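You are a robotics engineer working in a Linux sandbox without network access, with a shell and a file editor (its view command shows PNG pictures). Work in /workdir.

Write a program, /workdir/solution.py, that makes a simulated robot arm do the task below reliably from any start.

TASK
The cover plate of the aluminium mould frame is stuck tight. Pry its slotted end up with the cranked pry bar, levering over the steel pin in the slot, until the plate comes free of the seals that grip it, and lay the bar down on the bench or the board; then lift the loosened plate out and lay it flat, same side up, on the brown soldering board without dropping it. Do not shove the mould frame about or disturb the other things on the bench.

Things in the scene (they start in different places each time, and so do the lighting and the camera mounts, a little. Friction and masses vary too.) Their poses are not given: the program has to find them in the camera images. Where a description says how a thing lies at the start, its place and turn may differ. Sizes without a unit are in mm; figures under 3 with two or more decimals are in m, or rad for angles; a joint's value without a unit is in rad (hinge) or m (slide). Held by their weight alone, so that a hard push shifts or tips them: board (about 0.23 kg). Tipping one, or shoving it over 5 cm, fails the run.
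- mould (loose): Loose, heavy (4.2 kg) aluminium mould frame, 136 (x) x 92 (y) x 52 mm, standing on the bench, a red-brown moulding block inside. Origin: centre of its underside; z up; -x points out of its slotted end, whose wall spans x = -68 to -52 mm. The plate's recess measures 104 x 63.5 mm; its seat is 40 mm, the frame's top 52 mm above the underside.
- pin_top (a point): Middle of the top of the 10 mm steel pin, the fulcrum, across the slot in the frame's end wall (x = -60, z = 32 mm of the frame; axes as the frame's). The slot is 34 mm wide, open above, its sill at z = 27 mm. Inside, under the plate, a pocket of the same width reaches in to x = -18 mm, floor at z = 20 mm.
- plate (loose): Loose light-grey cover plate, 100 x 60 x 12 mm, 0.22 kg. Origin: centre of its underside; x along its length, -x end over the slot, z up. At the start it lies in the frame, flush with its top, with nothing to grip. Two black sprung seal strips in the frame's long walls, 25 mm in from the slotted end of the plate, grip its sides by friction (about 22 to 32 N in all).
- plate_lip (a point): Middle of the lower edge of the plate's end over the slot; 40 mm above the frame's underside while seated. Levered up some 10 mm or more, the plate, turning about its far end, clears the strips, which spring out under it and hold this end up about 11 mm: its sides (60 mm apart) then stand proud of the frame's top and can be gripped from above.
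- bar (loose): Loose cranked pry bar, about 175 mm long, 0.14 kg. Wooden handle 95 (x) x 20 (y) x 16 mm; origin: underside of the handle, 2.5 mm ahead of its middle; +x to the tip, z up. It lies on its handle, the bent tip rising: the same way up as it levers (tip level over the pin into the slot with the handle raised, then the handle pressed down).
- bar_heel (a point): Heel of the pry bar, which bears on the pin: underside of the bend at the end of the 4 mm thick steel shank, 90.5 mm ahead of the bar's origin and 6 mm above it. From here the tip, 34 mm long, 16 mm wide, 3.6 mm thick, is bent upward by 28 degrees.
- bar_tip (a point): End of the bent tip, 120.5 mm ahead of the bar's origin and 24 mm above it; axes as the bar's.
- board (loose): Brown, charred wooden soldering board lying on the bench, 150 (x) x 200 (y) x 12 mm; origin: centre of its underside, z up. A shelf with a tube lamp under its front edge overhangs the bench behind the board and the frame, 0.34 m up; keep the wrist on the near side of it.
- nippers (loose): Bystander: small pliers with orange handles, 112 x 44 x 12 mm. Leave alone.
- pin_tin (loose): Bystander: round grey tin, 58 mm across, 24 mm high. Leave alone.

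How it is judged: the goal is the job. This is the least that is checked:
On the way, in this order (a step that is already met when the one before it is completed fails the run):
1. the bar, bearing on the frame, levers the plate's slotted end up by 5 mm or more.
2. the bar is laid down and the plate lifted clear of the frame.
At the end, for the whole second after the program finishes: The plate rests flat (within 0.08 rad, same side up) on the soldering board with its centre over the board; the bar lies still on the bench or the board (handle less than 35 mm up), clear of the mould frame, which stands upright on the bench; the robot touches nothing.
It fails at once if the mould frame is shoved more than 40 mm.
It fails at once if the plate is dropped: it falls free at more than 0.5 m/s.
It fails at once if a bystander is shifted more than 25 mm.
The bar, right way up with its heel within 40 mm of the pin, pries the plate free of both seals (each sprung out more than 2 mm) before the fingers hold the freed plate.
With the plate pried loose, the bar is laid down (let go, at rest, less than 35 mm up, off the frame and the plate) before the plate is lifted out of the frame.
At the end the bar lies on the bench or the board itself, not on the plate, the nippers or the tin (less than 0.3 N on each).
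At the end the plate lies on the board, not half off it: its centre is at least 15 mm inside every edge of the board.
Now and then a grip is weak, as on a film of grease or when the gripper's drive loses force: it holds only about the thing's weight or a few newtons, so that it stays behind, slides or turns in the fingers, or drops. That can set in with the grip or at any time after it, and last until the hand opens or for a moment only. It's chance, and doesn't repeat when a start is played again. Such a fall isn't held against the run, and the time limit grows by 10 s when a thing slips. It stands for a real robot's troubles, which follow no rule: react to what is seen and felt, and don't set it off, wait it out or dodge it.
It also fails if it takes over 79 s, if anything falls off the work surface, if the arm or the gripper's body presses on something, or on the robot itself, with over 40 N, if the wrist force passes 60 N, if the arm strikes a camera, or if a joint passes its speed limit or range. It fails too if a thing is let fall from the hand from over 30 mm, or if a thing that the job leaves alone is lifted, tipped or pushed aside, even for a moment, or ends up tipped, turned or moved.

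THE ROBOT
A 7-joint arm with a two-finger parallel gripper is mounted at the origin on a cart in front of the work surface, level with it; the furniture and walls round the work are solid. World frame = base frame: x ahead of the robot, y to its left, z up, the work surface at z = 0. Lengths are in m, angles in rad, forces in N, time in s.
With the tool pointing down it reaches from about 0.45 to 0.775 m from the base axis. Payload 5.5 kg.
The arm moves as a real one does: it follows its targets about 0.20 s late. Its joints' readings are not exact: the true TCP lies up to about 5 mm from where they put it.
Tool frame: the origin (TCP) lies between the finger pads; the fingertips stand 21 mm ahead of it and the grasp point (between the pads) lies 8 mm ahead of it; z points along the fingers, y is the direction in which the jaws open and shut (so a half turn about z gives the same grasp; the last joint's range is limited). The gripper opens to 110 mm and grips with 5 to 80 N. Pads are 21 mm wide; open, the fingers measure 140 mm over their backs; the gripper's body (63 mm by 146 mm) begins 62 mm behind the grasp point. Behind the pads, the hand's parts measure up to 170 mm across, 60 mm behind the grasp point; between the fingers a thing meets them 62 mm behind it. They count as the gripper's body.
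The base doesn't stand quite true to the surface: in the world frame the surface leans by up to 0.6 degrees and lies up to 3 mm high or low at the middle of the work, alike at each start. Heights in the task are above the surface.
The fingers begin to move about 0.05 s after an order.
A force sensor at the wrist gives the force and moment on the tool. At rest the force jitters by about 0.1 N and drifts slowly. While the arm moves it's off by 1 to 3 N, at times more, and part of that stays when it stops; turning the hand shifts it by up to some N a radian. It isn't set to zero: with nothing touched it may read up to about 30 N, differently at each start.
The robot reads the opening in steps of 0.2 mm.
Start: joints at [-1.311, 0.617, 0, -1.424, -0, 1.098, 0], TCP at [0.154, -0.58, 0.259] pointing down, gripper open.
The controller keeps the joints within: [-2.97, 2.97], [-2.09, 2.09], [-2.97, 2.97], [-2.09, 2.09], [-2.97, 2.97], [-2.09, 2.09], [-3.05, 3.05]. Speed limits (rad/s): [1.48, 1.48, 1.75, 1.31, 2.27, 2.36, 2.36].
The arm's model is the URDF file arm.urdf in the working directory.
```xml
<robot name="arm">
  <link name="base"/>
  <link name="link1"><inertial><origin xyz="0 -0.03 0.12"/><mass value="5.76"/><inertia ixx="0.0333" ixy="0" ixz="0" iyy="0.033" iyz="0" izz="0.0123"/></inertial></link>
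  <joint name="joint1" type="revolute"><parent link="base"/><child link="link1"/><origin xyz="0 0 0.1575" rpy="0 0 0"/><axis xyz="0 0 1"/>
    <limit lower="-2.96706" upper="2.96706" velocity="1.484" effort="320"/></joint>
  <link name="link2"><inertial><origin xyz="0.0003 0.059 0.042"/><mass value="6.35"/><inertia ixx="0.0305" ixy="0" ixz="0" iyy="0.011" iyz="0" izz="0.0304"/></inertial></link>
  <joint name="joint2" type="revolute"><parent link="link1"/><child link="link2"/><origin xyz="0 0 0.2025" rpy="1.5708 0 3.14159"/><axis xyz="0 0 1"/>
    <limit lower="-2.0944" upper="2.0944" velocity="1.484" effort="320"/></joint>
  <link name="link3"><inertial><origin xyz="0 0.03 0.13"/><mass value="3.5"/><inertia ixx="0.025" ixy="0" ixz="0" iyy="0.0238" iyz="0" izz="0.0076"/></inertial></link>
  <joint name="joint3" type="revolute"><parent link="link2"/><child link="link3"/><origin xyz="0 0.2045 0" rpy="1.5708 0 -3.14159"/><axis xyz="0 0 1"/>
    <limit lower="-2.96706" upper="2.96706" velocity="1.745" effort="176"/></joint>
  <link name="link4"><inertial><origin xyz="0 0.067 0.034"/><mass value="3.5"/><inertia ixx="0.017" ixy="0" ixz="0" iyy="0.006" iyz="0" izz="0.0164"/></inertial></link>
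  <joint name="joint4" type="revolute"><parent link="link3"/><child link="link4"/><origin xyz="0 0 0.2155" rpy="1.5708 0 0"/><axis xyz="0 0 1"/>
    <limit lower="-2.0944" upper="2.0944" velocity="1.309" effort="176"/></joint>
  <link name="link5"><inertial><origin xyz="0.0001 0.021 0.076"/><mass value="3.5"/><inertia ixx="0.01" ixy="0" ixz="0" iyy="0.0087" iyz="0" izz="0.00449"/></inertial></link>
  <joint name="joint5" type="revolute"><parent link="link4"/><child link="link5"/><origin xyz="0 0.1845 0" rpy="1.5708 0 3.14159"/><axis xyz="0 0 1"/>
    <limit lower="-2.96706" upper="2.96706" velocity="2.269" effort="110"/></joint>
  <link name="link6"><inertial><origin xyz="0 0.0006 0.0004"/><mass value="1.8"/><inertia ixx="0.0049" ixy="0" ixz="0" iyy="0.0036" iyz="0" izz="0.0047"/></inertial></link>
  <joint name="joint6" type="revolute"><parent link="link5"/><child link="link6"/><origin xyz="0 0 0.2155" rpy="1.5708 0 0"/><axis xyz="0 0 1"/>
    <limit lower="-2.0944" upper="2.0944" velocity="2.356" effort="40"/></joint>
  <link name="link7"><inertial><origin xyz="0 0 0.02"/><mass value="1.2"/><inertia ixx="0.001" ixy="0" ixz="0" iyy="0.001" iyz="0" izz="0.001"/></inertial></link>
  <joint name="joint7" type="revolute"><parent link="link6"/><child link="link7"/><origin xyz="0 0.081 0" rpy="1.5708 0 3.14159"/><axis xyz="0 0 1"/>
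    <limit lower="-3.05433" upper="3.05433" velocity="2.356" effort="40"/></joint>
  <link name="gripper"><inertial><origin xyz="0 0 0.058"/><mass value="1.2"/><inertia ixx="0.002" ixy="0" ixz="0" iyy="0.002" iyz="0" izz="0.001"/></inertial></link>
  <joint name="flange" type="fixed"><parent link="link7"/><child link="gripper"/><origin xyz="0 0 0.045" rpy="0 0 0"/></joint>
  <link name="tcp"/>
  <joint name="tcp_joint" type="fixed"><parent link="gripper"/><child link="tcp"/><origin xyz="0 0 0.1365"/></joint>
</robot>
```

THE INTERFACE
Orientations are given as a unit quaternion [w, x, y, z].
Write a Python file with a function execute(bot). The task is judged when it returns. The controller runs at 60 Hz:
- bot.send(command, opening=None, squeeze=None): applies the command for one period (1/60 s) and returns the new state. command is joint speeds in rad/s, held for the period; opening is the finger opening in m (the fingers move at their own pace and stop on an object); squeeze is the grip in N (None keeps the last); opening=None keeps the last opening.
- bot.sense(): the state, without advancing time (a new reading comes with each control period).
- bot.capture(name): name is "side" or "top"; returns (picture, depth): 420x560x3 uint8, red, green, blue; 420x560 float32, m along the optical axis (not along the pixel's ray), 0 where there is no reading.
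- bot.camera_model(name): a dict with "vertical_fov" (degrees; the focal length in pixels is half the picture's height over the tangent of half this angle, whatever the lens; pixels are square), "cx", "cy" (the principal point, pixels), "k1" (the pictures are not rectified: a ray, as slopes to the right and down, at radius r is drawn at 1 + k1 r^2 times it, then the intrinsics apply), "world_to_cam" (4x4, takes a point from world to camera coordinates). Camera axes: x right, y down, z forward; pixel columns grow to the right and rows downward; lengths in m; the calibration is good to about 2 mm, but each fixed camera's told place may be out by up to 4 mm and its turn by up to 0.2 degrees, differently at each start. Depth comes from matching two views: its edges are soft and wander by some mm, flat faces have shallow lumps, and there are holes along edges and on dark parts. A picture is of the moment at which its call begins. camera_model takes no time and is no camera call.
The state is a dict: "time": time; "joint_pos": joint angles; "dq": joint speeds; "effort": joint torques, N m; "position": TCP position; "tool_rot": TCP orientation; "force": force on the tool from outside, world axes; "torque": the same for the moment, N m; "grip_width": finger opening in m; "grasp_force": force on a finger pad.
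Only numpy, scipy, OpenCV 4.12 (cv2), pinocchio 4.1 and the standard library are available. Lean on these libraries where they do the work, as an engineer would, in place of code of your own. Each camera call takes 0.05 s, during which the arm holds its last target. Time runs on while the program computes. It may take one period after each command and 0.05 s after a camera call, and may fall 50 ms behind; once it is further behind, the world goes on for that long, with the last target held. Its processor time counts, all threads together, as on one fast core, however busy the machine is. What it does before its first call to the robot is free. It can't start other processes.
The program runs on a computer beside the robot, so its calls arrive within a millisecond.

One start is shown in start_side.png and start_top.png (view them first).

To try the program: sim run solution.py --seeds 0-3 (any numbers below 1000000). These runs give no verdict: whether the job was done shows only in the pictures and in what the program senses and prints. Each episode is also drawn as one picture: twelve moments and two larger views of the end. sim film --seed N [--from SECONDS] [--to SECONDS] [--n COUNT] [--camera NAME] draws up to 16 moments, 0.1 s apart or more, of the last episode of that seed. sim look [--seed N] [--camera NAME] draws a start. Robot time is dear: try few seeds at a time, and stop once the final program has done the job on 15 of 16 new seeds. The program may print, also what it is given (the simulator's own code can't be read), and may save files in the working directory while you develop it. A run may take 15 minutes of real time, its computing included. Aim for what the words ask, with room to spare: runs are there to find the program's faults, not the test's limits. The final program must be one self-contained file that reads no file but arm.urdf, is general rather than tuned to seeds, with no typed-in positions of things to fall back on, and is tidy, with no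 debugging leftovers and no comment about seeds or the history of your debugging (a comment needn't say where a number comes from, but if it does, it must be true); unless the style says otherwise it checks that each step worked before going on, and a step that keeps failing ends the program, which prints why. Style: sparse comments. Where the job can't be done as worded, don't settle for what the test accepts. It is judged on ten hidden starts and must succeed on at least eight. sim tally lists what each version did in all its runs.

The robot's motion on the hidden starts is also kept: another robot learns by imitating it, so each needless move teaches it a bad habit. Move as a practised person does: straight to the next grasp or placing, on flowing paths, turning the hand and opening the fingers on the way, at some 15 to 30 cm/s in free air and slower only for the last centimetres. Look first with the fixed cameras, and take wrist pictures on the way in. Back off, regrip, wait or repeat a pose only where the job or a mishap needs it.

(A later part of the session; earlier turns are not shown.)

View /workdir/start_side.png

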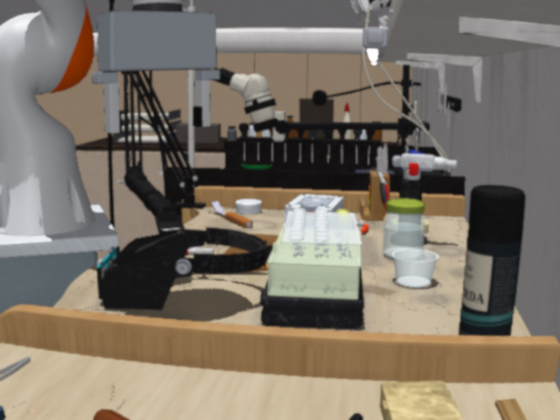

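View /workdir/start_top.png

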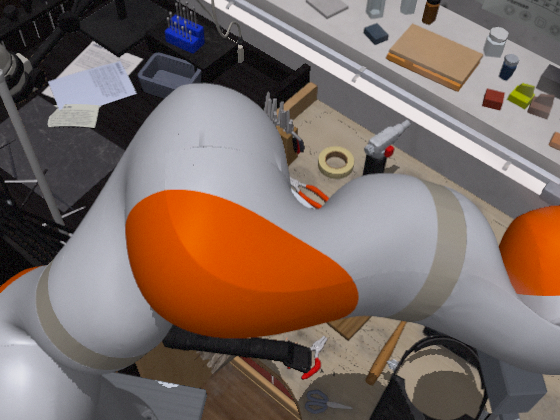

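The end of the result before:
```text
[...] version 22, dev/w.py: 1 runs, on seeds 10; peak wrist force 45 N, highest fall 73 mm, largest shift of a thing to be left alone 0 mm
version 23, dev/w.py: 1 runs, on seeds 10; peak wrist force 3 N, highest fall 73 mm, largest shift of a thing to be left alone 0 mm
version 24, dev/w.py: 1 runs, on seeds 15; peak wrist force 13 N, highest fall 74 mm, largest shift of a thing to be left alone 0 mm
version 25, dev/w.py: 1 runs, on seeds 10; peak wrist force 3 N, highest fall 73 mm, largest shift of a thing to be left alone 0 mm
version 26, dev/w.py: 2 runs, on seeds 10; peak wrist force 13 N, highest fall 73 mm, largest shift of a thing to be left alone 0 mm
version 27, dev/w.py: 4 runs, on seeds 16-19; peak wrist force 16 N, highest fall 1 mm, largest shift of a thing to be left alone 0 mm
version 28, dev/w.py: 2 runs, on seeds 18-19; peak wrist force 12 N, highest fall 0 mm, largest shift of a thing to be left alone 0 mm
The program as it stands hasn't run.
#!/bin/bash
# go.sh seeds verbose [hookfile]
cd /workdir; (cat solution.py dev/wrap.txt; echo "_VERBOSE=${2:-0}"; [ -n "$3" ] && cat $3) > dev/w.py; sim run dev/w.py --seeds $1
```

```bash
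cd /workdir && sed -n 325,640p solution.py
```

```text
        seated = shift(0.002, 0, PIN_RADIUS) * PIN_AXIS * turn("y", pitch(heel))
        if np.linalg.norm(heel.translation - seated.translation) < 0.022 and abs(heading(heel)) < 0.3:
            guess = frame * seated * HEEL.inverse()
            return self.fit_bar(pixels, rough, guess, (0.002, 0.002, 3e-4, 1e-3, 0.2, 0.02)), "slot"
        return self.fit_bar(pixels, rough, rough, (0.003, 0.003, 0.001, 1e-3, 0.03, 0.1)), "askew"

    def wooden_blobs(self):
        low = self.in_reach & (abs(self.height - 0.06) < 0.066)
        for level in np.arange(0.3, 0.13, -0.025):
            for pixels in blobs(low & (self.redness > level) & (self.redness < 0.55), 150):
                if np.median(sample(self.redness, pixels)) > level + 0.05:
                    yield pixels

    def ferrule_contrast(self, bar):
        """High where a yellow ferrule and then a grey shank lie ahead of the handle."""
        ferrule, shank = (sample(self.yellowness, self.camera.project(apply(bar, grid(np.linspace(*x, 10), [0], [0.01]))))
                          for x in ((0.04, 0.058), (0.062, 0.085)))
        return ferrule.max() - np.median(shank)

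    def handle(self):
        """The handle's pixels and the bar's rough pose."""
        for pixels in self.wooden_blobs():
            spots = self.points(pixels)
            centred = pixels - pixels.mean(0)
            along, across = np.linalg.svd(centred, full_matrices=False)[2] @ centred.T
            core = abs(across) < 2.5
            axis, middle = np.polyfit(along[core], spots[core], 1)
            length = np.sqrt(12) * along.std() * np.linalg.norm(axis)
            width = np.sqrt(12) * across.std() * np.linalg.norm(middle - self.camera.origin) / self.camera.focal
            if abs(length - 0.092) > 0.022 or abs(width - 0.022) > 0.007:
                continue
            middle += 0.007 * unit(middle - self.camera.origin)
            poses = [pose_from(middle, x, UP - x * x[2]) * shift(0.001, 0, -0.008) for x in (unit(axis), -unit(axis))]
            pose = max(poses, key=self.ferrule_contrast)
            if self.ferrule_contrast(pose) > 0.6:
                return pixels, pose
        raise Trouble("the bar is not in sight")

    def fit_bar(self, handle, pose, expected, slack):
        """Fit the bar's outline, with its heel held near that of `expected` by a slack for each degree of freedom."""
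        def moved(step):
            return expected * HEEL * pin.exp6(step * slack) * HEEL.inverse()

        wood = np.clip(1.3 - abs(self.redness - float(np.median(sample(self.redness, handle)))) / 0.09, 0, 1)
        parts = []
        for corners, inside, rear, front in ((HANDLE, wood, -0.045, 0.04), (SHANK, self.grey, 0.058, 0.088),
                                             (TIP, self.grey, 0.094, 1)):
            points, normals = self.camera.outline(pose, corners)
            found, clear = self.edges(apply(pose, points), normals, inside, 3)
            parts.append(np.hstack([points, normals, found])[clear & (points[:, 0] > rear) & (points[:, 0] < front)])
        points, normals, found = np.hsplit(np.vstack(parts), (3, 5))
        middle = self.camera.project(pose.act(HANDLE.mean(0)))

        def misfit(step):
            pixels = self.camera.project(apply(moved(step), np.vstack([points, HANDLE.mean(0)])))
            return np.concatenate([((pixels[:-1] - found) * normals).sum(1), 0.6 * (pixels[-1] - middle), step])

        return moved(least_squares(misfit, np.zeros(6), loss="soft_l1", x_scale="jac", max_nfev=25).x)

    def shows_handle(self, bar):
        """Whether the handle's rear end, which sticks out of the hand, shows where this pose puts it."""
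        project = self.camera.project
        spine = project(apply(bar, grid(np.linspace(-0.036, -0.024, 7), [0], [0.008])))
        back = unit(spine[0] - spine[-1])
        side = np.array([back[1], -back[0]])
        half = 0.44 * np.ptp(project(apply(bar, HANDLE)) @ side)
        cap = project(apply(bar, grid([-0.05], (-0.005, 0.005), (0.003, 0.013))))
        end = spine[0] + back * ((cap - spine[0]) @ back).min() + np.outer((-1, 0, 1), side)
        tone = np.median(sample(self.redness, spine))
        for border, out in ((spine + half * side, 3 * side), (spine - half * side, -3 * side), (end, 4.5 * back)):
            inner, outer = (np.median(abs(sample(self.redness, p) - tone)) for p in (border - out, border + out))
            if inner > 0.4 * tone or outer < inner + 0.02:
                return False
        return True

    def shows_metal(self, points):
        """Whether grey metal is seen at those of the points that nothing hides."""
        pixels = self.camera.project(points)
        above = (self.points(pixels) - points)[:, 2]
        agrees = ((above > -0.009) & (sample(self.grey, pixels) > 0.5))[above < 0.01]
        return len(agrees) > 8 and agrees.mean() > 0.75

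    def plate_rise(self, frame):
        """How far the plate's slotted end stands above the frame; None if the arm hides it."""
        spots = grid(np.linspace(-0.035, 0, 8), np.linspace(-0.018, 0.018, 8), [FRAME_TOP + 0.008])
        pixels = self.camera.project(apply(frame, spots))
        pixels = pixels[sample(cv2.dilate(self.height, np.ones((5, 5))), pixels) < FRAME_TOP + 0.022]
        if len(pixels) < 20:
            return None
        x, _, z = apply(frame.inverse(), self.points(pixels)).T
        return np.median((z - FRAME_TOP) * 0.1 / (0.05 - x))


class Arm:
    def __init__(self, bot):
        self.model = pin.buildModelFromUrdf("arm.urdf")
        self.data = self.model.createData()
        self.tcp = self.model.getFrameId("tcp")
        self.limits = self.model.upperPositionLimit - 0.012
        self.bot = bot
        self.state = bot.sense()
        self.q = np.array(self.state["joint_pos"])
        self.dq = np.zeros(7)
        self.offset = np.zeros(3)
        self.opening = None
        self.forces = [self.state["force"]]

    def fk(self, q):
        pin.framesForwardKinematics(self.model, self.data, q)
        return shift(*self.offset) * self.data.oMf[self.tcp]

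    def ik(self, pose, q, slack=0.0):
        """Newton steps from q, leaving the third joint alone. A joint up to `slack` past its range is held at the limit."""
        q, free = q.copy(), [0, 1, 3, 4, 5, 6]
        for _ in range(30):
            error = pin.log6(self.fk(q).actInv(pose)).vector
            if abs(error).max() < 1e-5:
                if (abs(q) < self.limits + slack).all():
                    return np.clip(q, -self.limits, self.limits)
                break
            step = np.linalg.solve(pin.computeFrameJacobian(self.model, self.data, q, self.tcp)[:, free], error)
            q[free] += step / max(1, abs(step).max() / 0.4)
        raise Trouble("a pose is out of reach")

    @property
    def target(self):
        return self.fk(self.q)

    @property
    def pose(self):
        return self.fk(np.array(self.state["joint_pos"]))

    @property
    def force(self):
        return np.median(self.forces[-8:], 0)

    def pushed(self, force, direction=None):
        """A test of whether the force on the hand has changed by so much from what it is now."""
        rest = self.force
        if direction is None:
            return lambda: np.linalg.norm(self.forces[-1] - rest) > force
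        return lambda: (self.forces[-1] - rest) @ direction > force

    def step(self, q):
        self.dq = (q - self.q) / DT
        self.dq /= max(1, (abs(self.dq) / (0.8 * self.model.velocityLimit)).max())
        self.q = self.q + self.dq * DT
        self.state = self.bot.send(self.dq, opening=self.opening, squeeze=SQUEEZE)
        self.forces.append(self.state["force"])

    def coast(self, periods):
        for _ in range(periods):
            self.step(self.q + self.dq * DT)

    def plan(self, poses, speed=0.28, end=0.0, spin=1.3):
        """Joint targets along a smooth curve that rounds off all poses but the last, reached at speed `end`."""
        start = self.target
        knots = np.array([np.append(p.translation, pin.log3(start.rotation.T @ p.rotation)) for p in [start, *poses]])
        degree = min(2, len(poses))
        curve = BSpline(np.pad(np.linspace(0, 1, len(knots) - degree + 1), degree, "edge"), knots, degree)
        along = np.linspace(0, 1, 8 * len(poses))
        joints = [self.q]
        for point in curve(along[1:]):
            joints.append(self.ik(pin.SE3(start.rotation @ pin.exp3(point[3:]), point[:3]), joints[-1], 0.02))
        path = CubicSpline(along, joints)

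        along = np.linspace(0, 1, 400)
        length, angle = np.linalg.norm(np.diff(curve(along), axis=0).reshape(-1, 2, 3), axis=2).T
        travel = np.diff(path(along), axis=0)
        limit = np.minimum(speed, max(end, 0.025) + 4 * (length.sum() - length.cumsum()))
        quickest = np.max([length / limit, angle / spin, (abs(travel) / (0.65 * self.model.velocityLimit)).max(1)], 0) + 1e-6
        elapsed = quickest.cumsum() - quickest / 2
        first = max(0, self.dq @ travel[0]) * quickest[0] / (travel[0] @ travel[0] + 1e-18)
        pace = np.minimum(1, np.sqrt(first**2 + elapsed / 0.16))
        if not end:
            pace = np.minimum(pace, np.sqrt((quickest.sum() - elapsed) / 0.08))
        times = np.append(0, np.cumsum(quickest / pace))
        targets = path(np.interp(np.linspace(0, times[-1], int(times[-1] / DT) + 2), times, along))
        return uniform_filter1d(np.pad(targets, ((4, 4), (0, 0)), "reflect", reflect_type="odd"), 9, axis=0)[5:-4]

    def move(self, poses, until=lambda: False, **limits):
        """Follow a plan and, unless it ends at speed, let the arm catch up. Halt and return True if `until` holds."""
        targets = self.plan(poses, **limits)
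        for i in range(len(targets) + (0 if limits.get("end") else 30)):
            if i >= len(targets) and abs(self.q - self.state["joint_pos"]).max() < 0.0012:
                break
            self.step(targets[min(i, len(targets) - 1)])
            if until():
                self.halt()
                return True
        return False

    def halt(self):
        """The arm is stiff and lags its target, so the target is drawn back to where the arm is."""
        here = np.array(self.state["joint_pos"])
        for _ in range(5):
            self.step(here)

    def touch_down(self, depth, speed, force):
        return self.move([shift(z=-depth) * self.target], self.pushed(force, UP), speed=speed, end=speed)

    def fingers(self, opening):
        self.opening = opening
        widths = []
        while len(widths) < 10 or (np.ptp(widths[-4:]) > 0.001 and len(widths) < 60):
            self.step(self.q)
            widths.append(self.state["grip_width"])


def fingertips(inner, outer):
    reach = outer / 2 + FINGER_THICK
    return grid((-PAD_HALF, PAD_HALF), (-reach, -inner / 2, inner / 2, reach), [FINGERTIP])


class Job:
    def __init__(self, bot):
        self.bot = bot
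        self.arm = Arm(bot)
        self.camera, self.side_camera = (Camera(bot.camera_model(name)) for name in ("top", "side"))
        self.first_side_depth = bot.capture("side")[1]
        self.shelf = self.find_shelf()
        self.tins = []
        self.bench = self.frame = self.board = self.bar_home = None
        self.cant = shift()
        self.grip = None  # the hand's pose on the thing it holds
        self.hanging = 0.0  # the upward force read while that thing touches nothing
        self.span = HANDLE_WIDTH
        self.plate_free = self.bar_laid = False

    @property
    def gape(self):
        return min(0.11, self.span + 0.016)

    @property
    def bar_done(self):
        return self.plate_free and self.bar_laid

    def lost(self):
        return abs(self.arm.state["grip_width"] - self.span) > 0.006

    def support(self):
        """The upward force on the held thing."""
        return self.arm.forces[-1][2] - self.hanging

    def close_on(self, name):
        arm = self.arm
        for _ in range(2):
            arm.fingers(0.0)
            if not self.lost() and arm.state["grasp_force"] > SQUEEZE / 2:
                return
            arm.fingers(self.gape)
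        raise Trouble(f"the fingers got no firm hold on the {name}")

    def find_shelf(self):
        view = View(self.camera, *self.bot.capture("top"), shift())
        high = blobs(cv2.erode(np.uint8(abs(view.height - 0.37) < 0.05), None), 1)
        return view.points(max(high, key=len)[::11])

    def look(self, register=False):
        arm = self.arm
        arm.state = self.bot.sense()
        tool = arm.pose
        view = View(self.camera, *self.bot.capture("top"), self.bench)
        self.bench = view.bench
        arm.coast(2)
        if register and (seen := view.hand(tool)):
            error, sight = seen
            offset = arm.offset + error
            arm.offset = offset + sight * (self.bench.translation[2] - BENCH_LEVEL - offset[2]) / sight[2]
        return view

    def survey(self):
        arm = self.arm
        if self.bench is None:
            arm.move([shift(-0.03, -0.09, 0.03) * LOOKOUT, LOOKOUT], end=0.16)
            arm.coast(8)
        else:
            here = arm.target
            standoff = next(pose for pose in STANDOFFS if np.linalg.norm(pose.translation - here.translation) > 0.02)
            arm.move([at_height(here, max(0.24, here.translation[2])), standoff], arm.pushed(20))
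        view = self.look(register=True)
        if not arm.offset.any():
            raise Trouble("the gripper is not in sight")
        arm.coast(2)
        if self.frame is None:
            self.frame, self.board, self.tins = view.frame(), view.board(), view.tins()
        else:
            with suppress(Trouble):  # a fallen thing may cover them
                self.frame = view.frame()
            with suppress(Trouble):
                self.board = view.board()
        arm.coast(2)
        return view

    def clearance(self, points, margin=0.002):
        """The least height of the points above the bench, the tin, the board or the frame."""
        gaps = [apply(self.bench.inverse(), points)[:, 2]]
        for tin in self.tins:
            gaps.append(gaps[0][np.hypot(*(points - tin).T[:2]) < TIN_RADIUS + 2 * margin] - TIN_TOP)
        for pose, half, top in ((self.board, BOARD_HALF, BOARD_TOP), (self.frame, FRAME_HALF, FRAME_TOP)):
            local = apply(pose.inverse(), points)
            gaps.append(local[(abs(local[:, :2]) < half + margin).all(1), 2] - top)
        return np.concatenate(gaps).min()

    def strain(self, poses):
        """A penalty for poses that fold the elbow, straighten the wrist or bring it near the shelf."""
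        arm, q, cost = self.arm, self.arm.q, 0
        for pose in poses:
            try:
                q = arm.ik(pose, q)
            except Trouble:
                return np.inf
            shelf_gap = (cdist(self.shelf, apply(arm.data.oMi[5], WRIST_BALLS[:, :3])) - WRIST_BALLS[:, 3]).min()
            cost += (np.maximum([(abs(q[3]) - 2) / 0.1, (0.3 - q[5]) / 0.2, (0.04 - shelf_gap) / 0.02], 0) ** 2).sum()
        return cost
```

```bash
cd /workdir && sed -i 's/return 1.2 \* (tops\[0\] - tops\[1\])/return 1.35 * (tops[0] - tops[1])  # this view reads low/' solution.py && grep -n "reads low" solution.py && sim run solution.py --seeds 100-103
```

```text
743:        return 1.35 * (tops[0] - tops[1])  # this view reads low
seed 100: ran (24.62 s, 0.06 s of it while the program computed)
  peaks (forces smoothed over 0.04 s; joint_speed as a share of its limit): {'wrist_N': 9.44, 'joint_speed': 0.64}
  printed:
    Done: the plate lies on the board and the bar on the bench.
seed 101: ran (24.97 s, 0.06 s of it while the program computed)
  peaks (forces smoothed over 0.04 s; joint_speed as a share of its limit): {'wrist_N': 10.99, 'joint_speed': 0.63}
  printed:
    Try 1: the mould frame is not in sight.
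    Done: the plate lies on the board and the bar on the bench.
seed 102: ran (23.66 s, 0.06 s of it while the program computed)
  peaks (forces smoothed over 0.04 s; joint_speed as a share of its limit): {'wrist_N': 10.4, 'joint_speed': 0.64}
  printed:
    Done: the plate lies on the board and the bar on the bench.
seed 103: ran (23.45 s, 0.07 s of it while the program computed)
  peaks (forces smoothed over 0.04 s; joint_speed as a share of its limit): {'wrist_N': 13.67, 'joint_speed': 0.64}
  printed:
    Done: the plate lies on the board and the bar on the bench.
seed 100 drawn, picture: /workdir/pics/film_48_100.png
seed 101 drawn, picture: /workdir/pics/film_48_101.png
seed 102 drawn, picture: /workdir/pics/film_48_102.png
seed 103 drawn, picture: /workdir/pics/film_48_103.png
4 run
```

View /workdir/pics/film_48_100.png

View /workdir/pics/film_48_101.png

View /workdir/pics/film_48_102.png

View /workdir/pics/film_48_103.png

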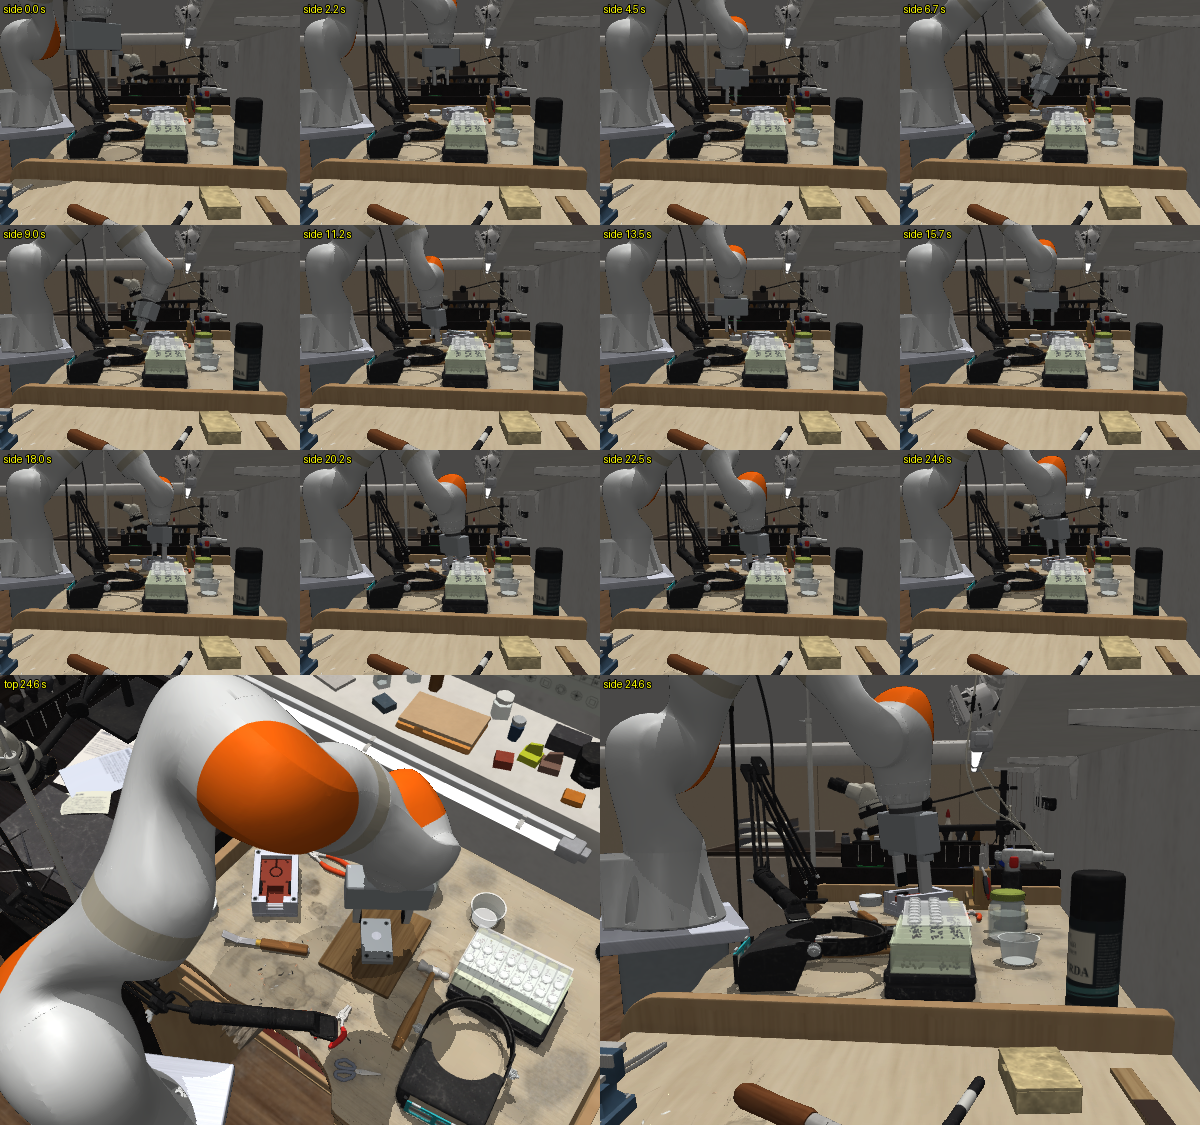

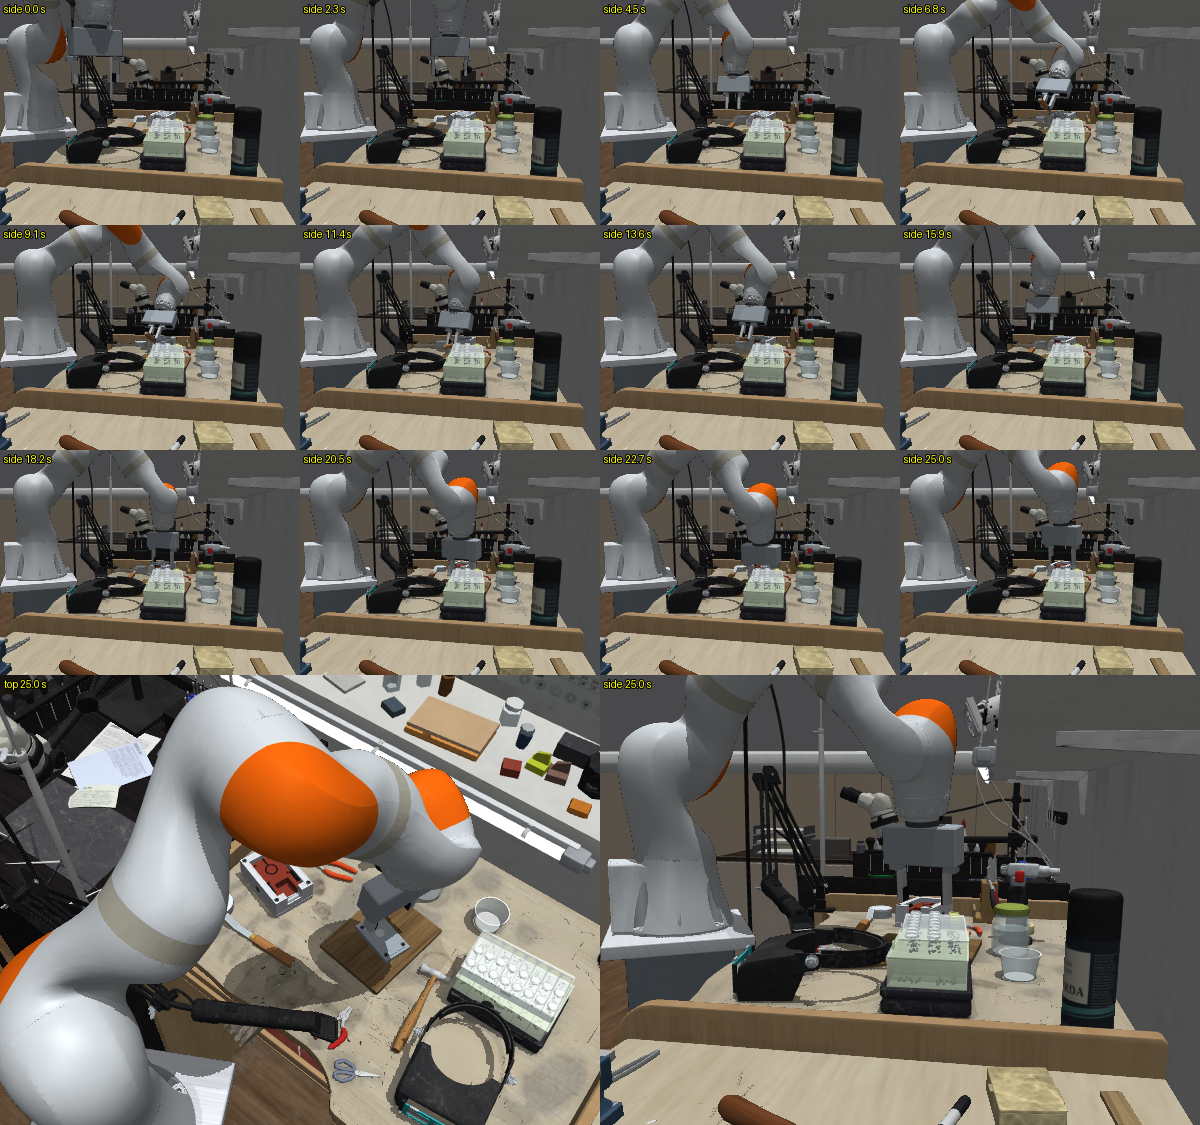

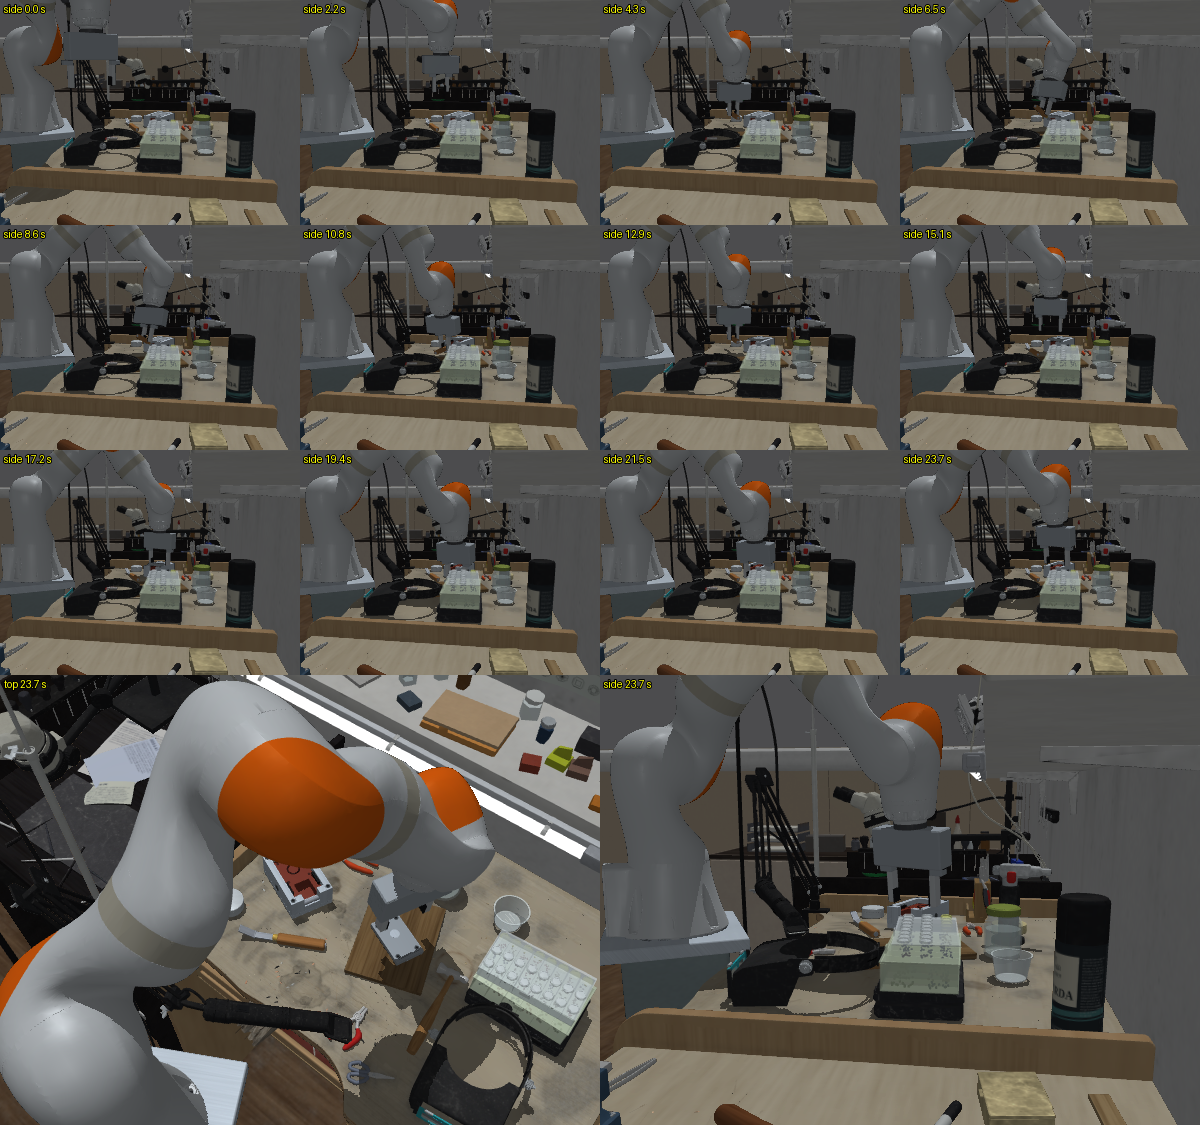

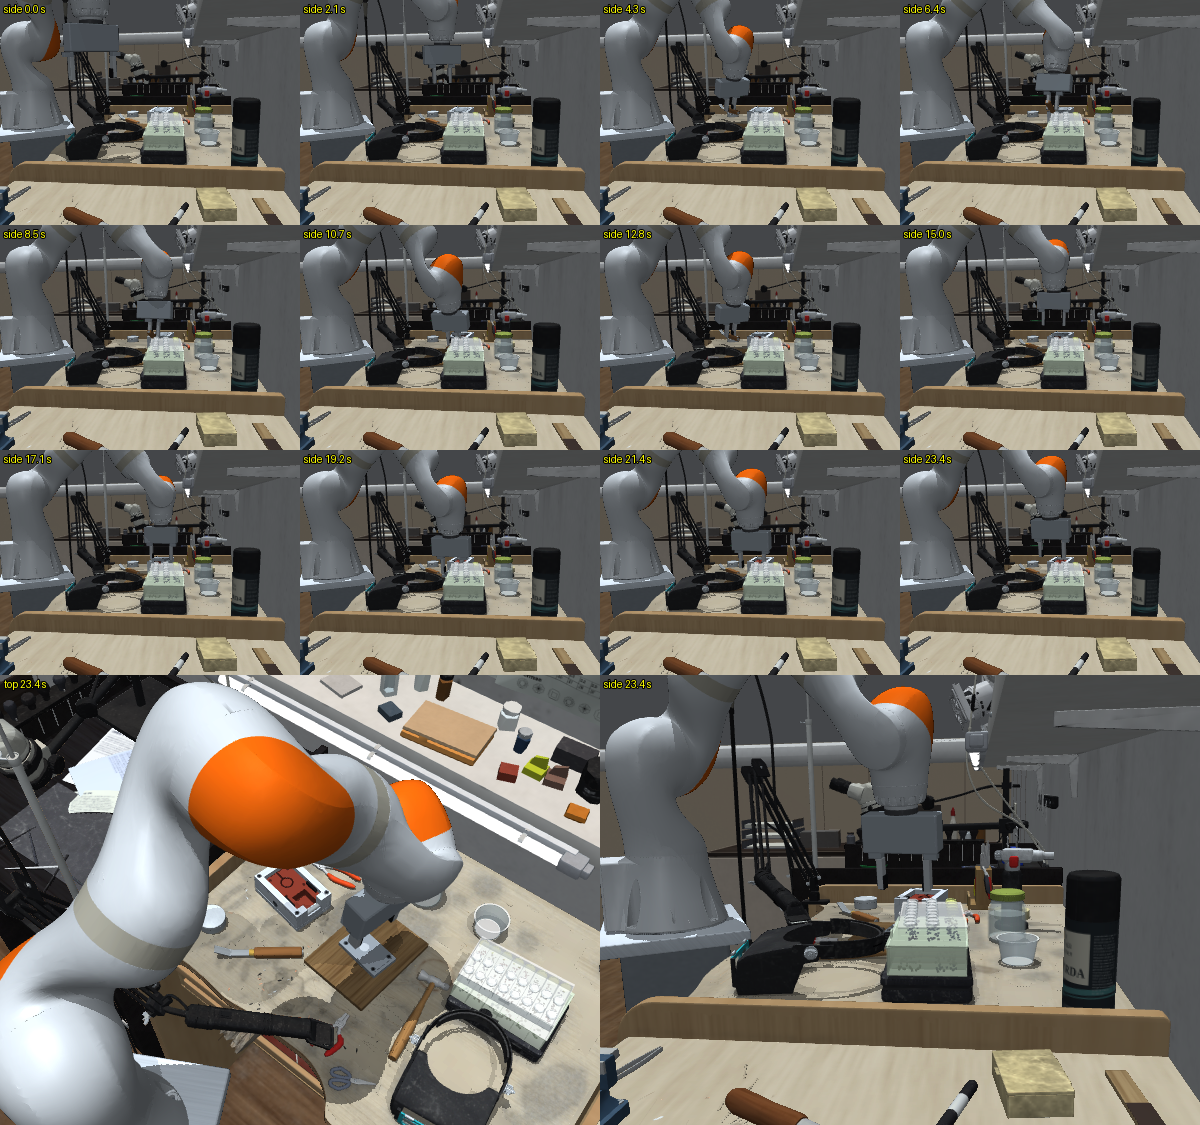

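```bash
cd /workdir && ls dev | head -80; cat > dev/lookonly.txt <<'EOF'

import pickle, os
def execute(bot):
    job = Job(bot)
    arm = job.arm
    arm.move([shift(-0.03, -0.09, 0.03) * LOOKOUT, LOOKOUT], end=0.16)
    arm.coast(8)
    arm.state = bot.sense()
    pic = bot.capture("top")
    n = len([f for f in os.listdir("dev") if f.startswith("lk")])
    pickle.dump((bot.camera_model("top"), pic, arm.state), open(f"dev/lk{n}.pkl", "wb"))
    print(n)
EOF
cat solution.py dev/lookonly.txt > dev/l.py; sim run dev/l.py --seeds 101
```

```text
a1.py
a10.py
a11.py
a12.py
a13.py
a14.py
a15.py
a16.py
a17.py
a2.py
a3.py
a4.py
a5.py
a6.py
a7.py
a8.py
a9.py
core.py
drop.sh
ed.py
go.sh
h.txt
h_pics.txt
mc.py
o.png
p0.pkl
p0.py
p1.py
p2.py
pl.py
r0.pkl
r1.pkl
r10.pkl
r11.pkl
r12.pkl
r13.pkl
r14.pkl
r15.pkl
r16.pkl
r17.pkl
r18.pkl
r19.pkl
r2.pkl
r20.pkl
r21.pkl
r22.pkl
r23.pkl
r24.pkl
r25.pkl
r26.pkl
r27.pkl
r28.pkl
r29.pkl
r3.pkl
r30.pkl
r31.pkl
r32.pkl
r33.pkl
r34.pkl
r35.pkl
r36.pkl
r4.pkl
r5.pkl
r6.pkl
r7.pkl
r8.pkl
r9.pkl
s0.pkl
s1.pkl
s2.pkl
s3.pkl
sd.png
show.py
t0.pkl
t1.pkl
t1.txt
u.py
w.py
wrap.txt
z.png
seed 101: ran (2.95 s)
  peaks (forces smoothed over 0.04 s; joint_speed as a share of its limit): {'wrist_N': 2.16, 'joint_speed': 0.35}
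  printed:
    0
seed 101 drawn, picture: /workdir/pics/film_49_101.png
1 run
```

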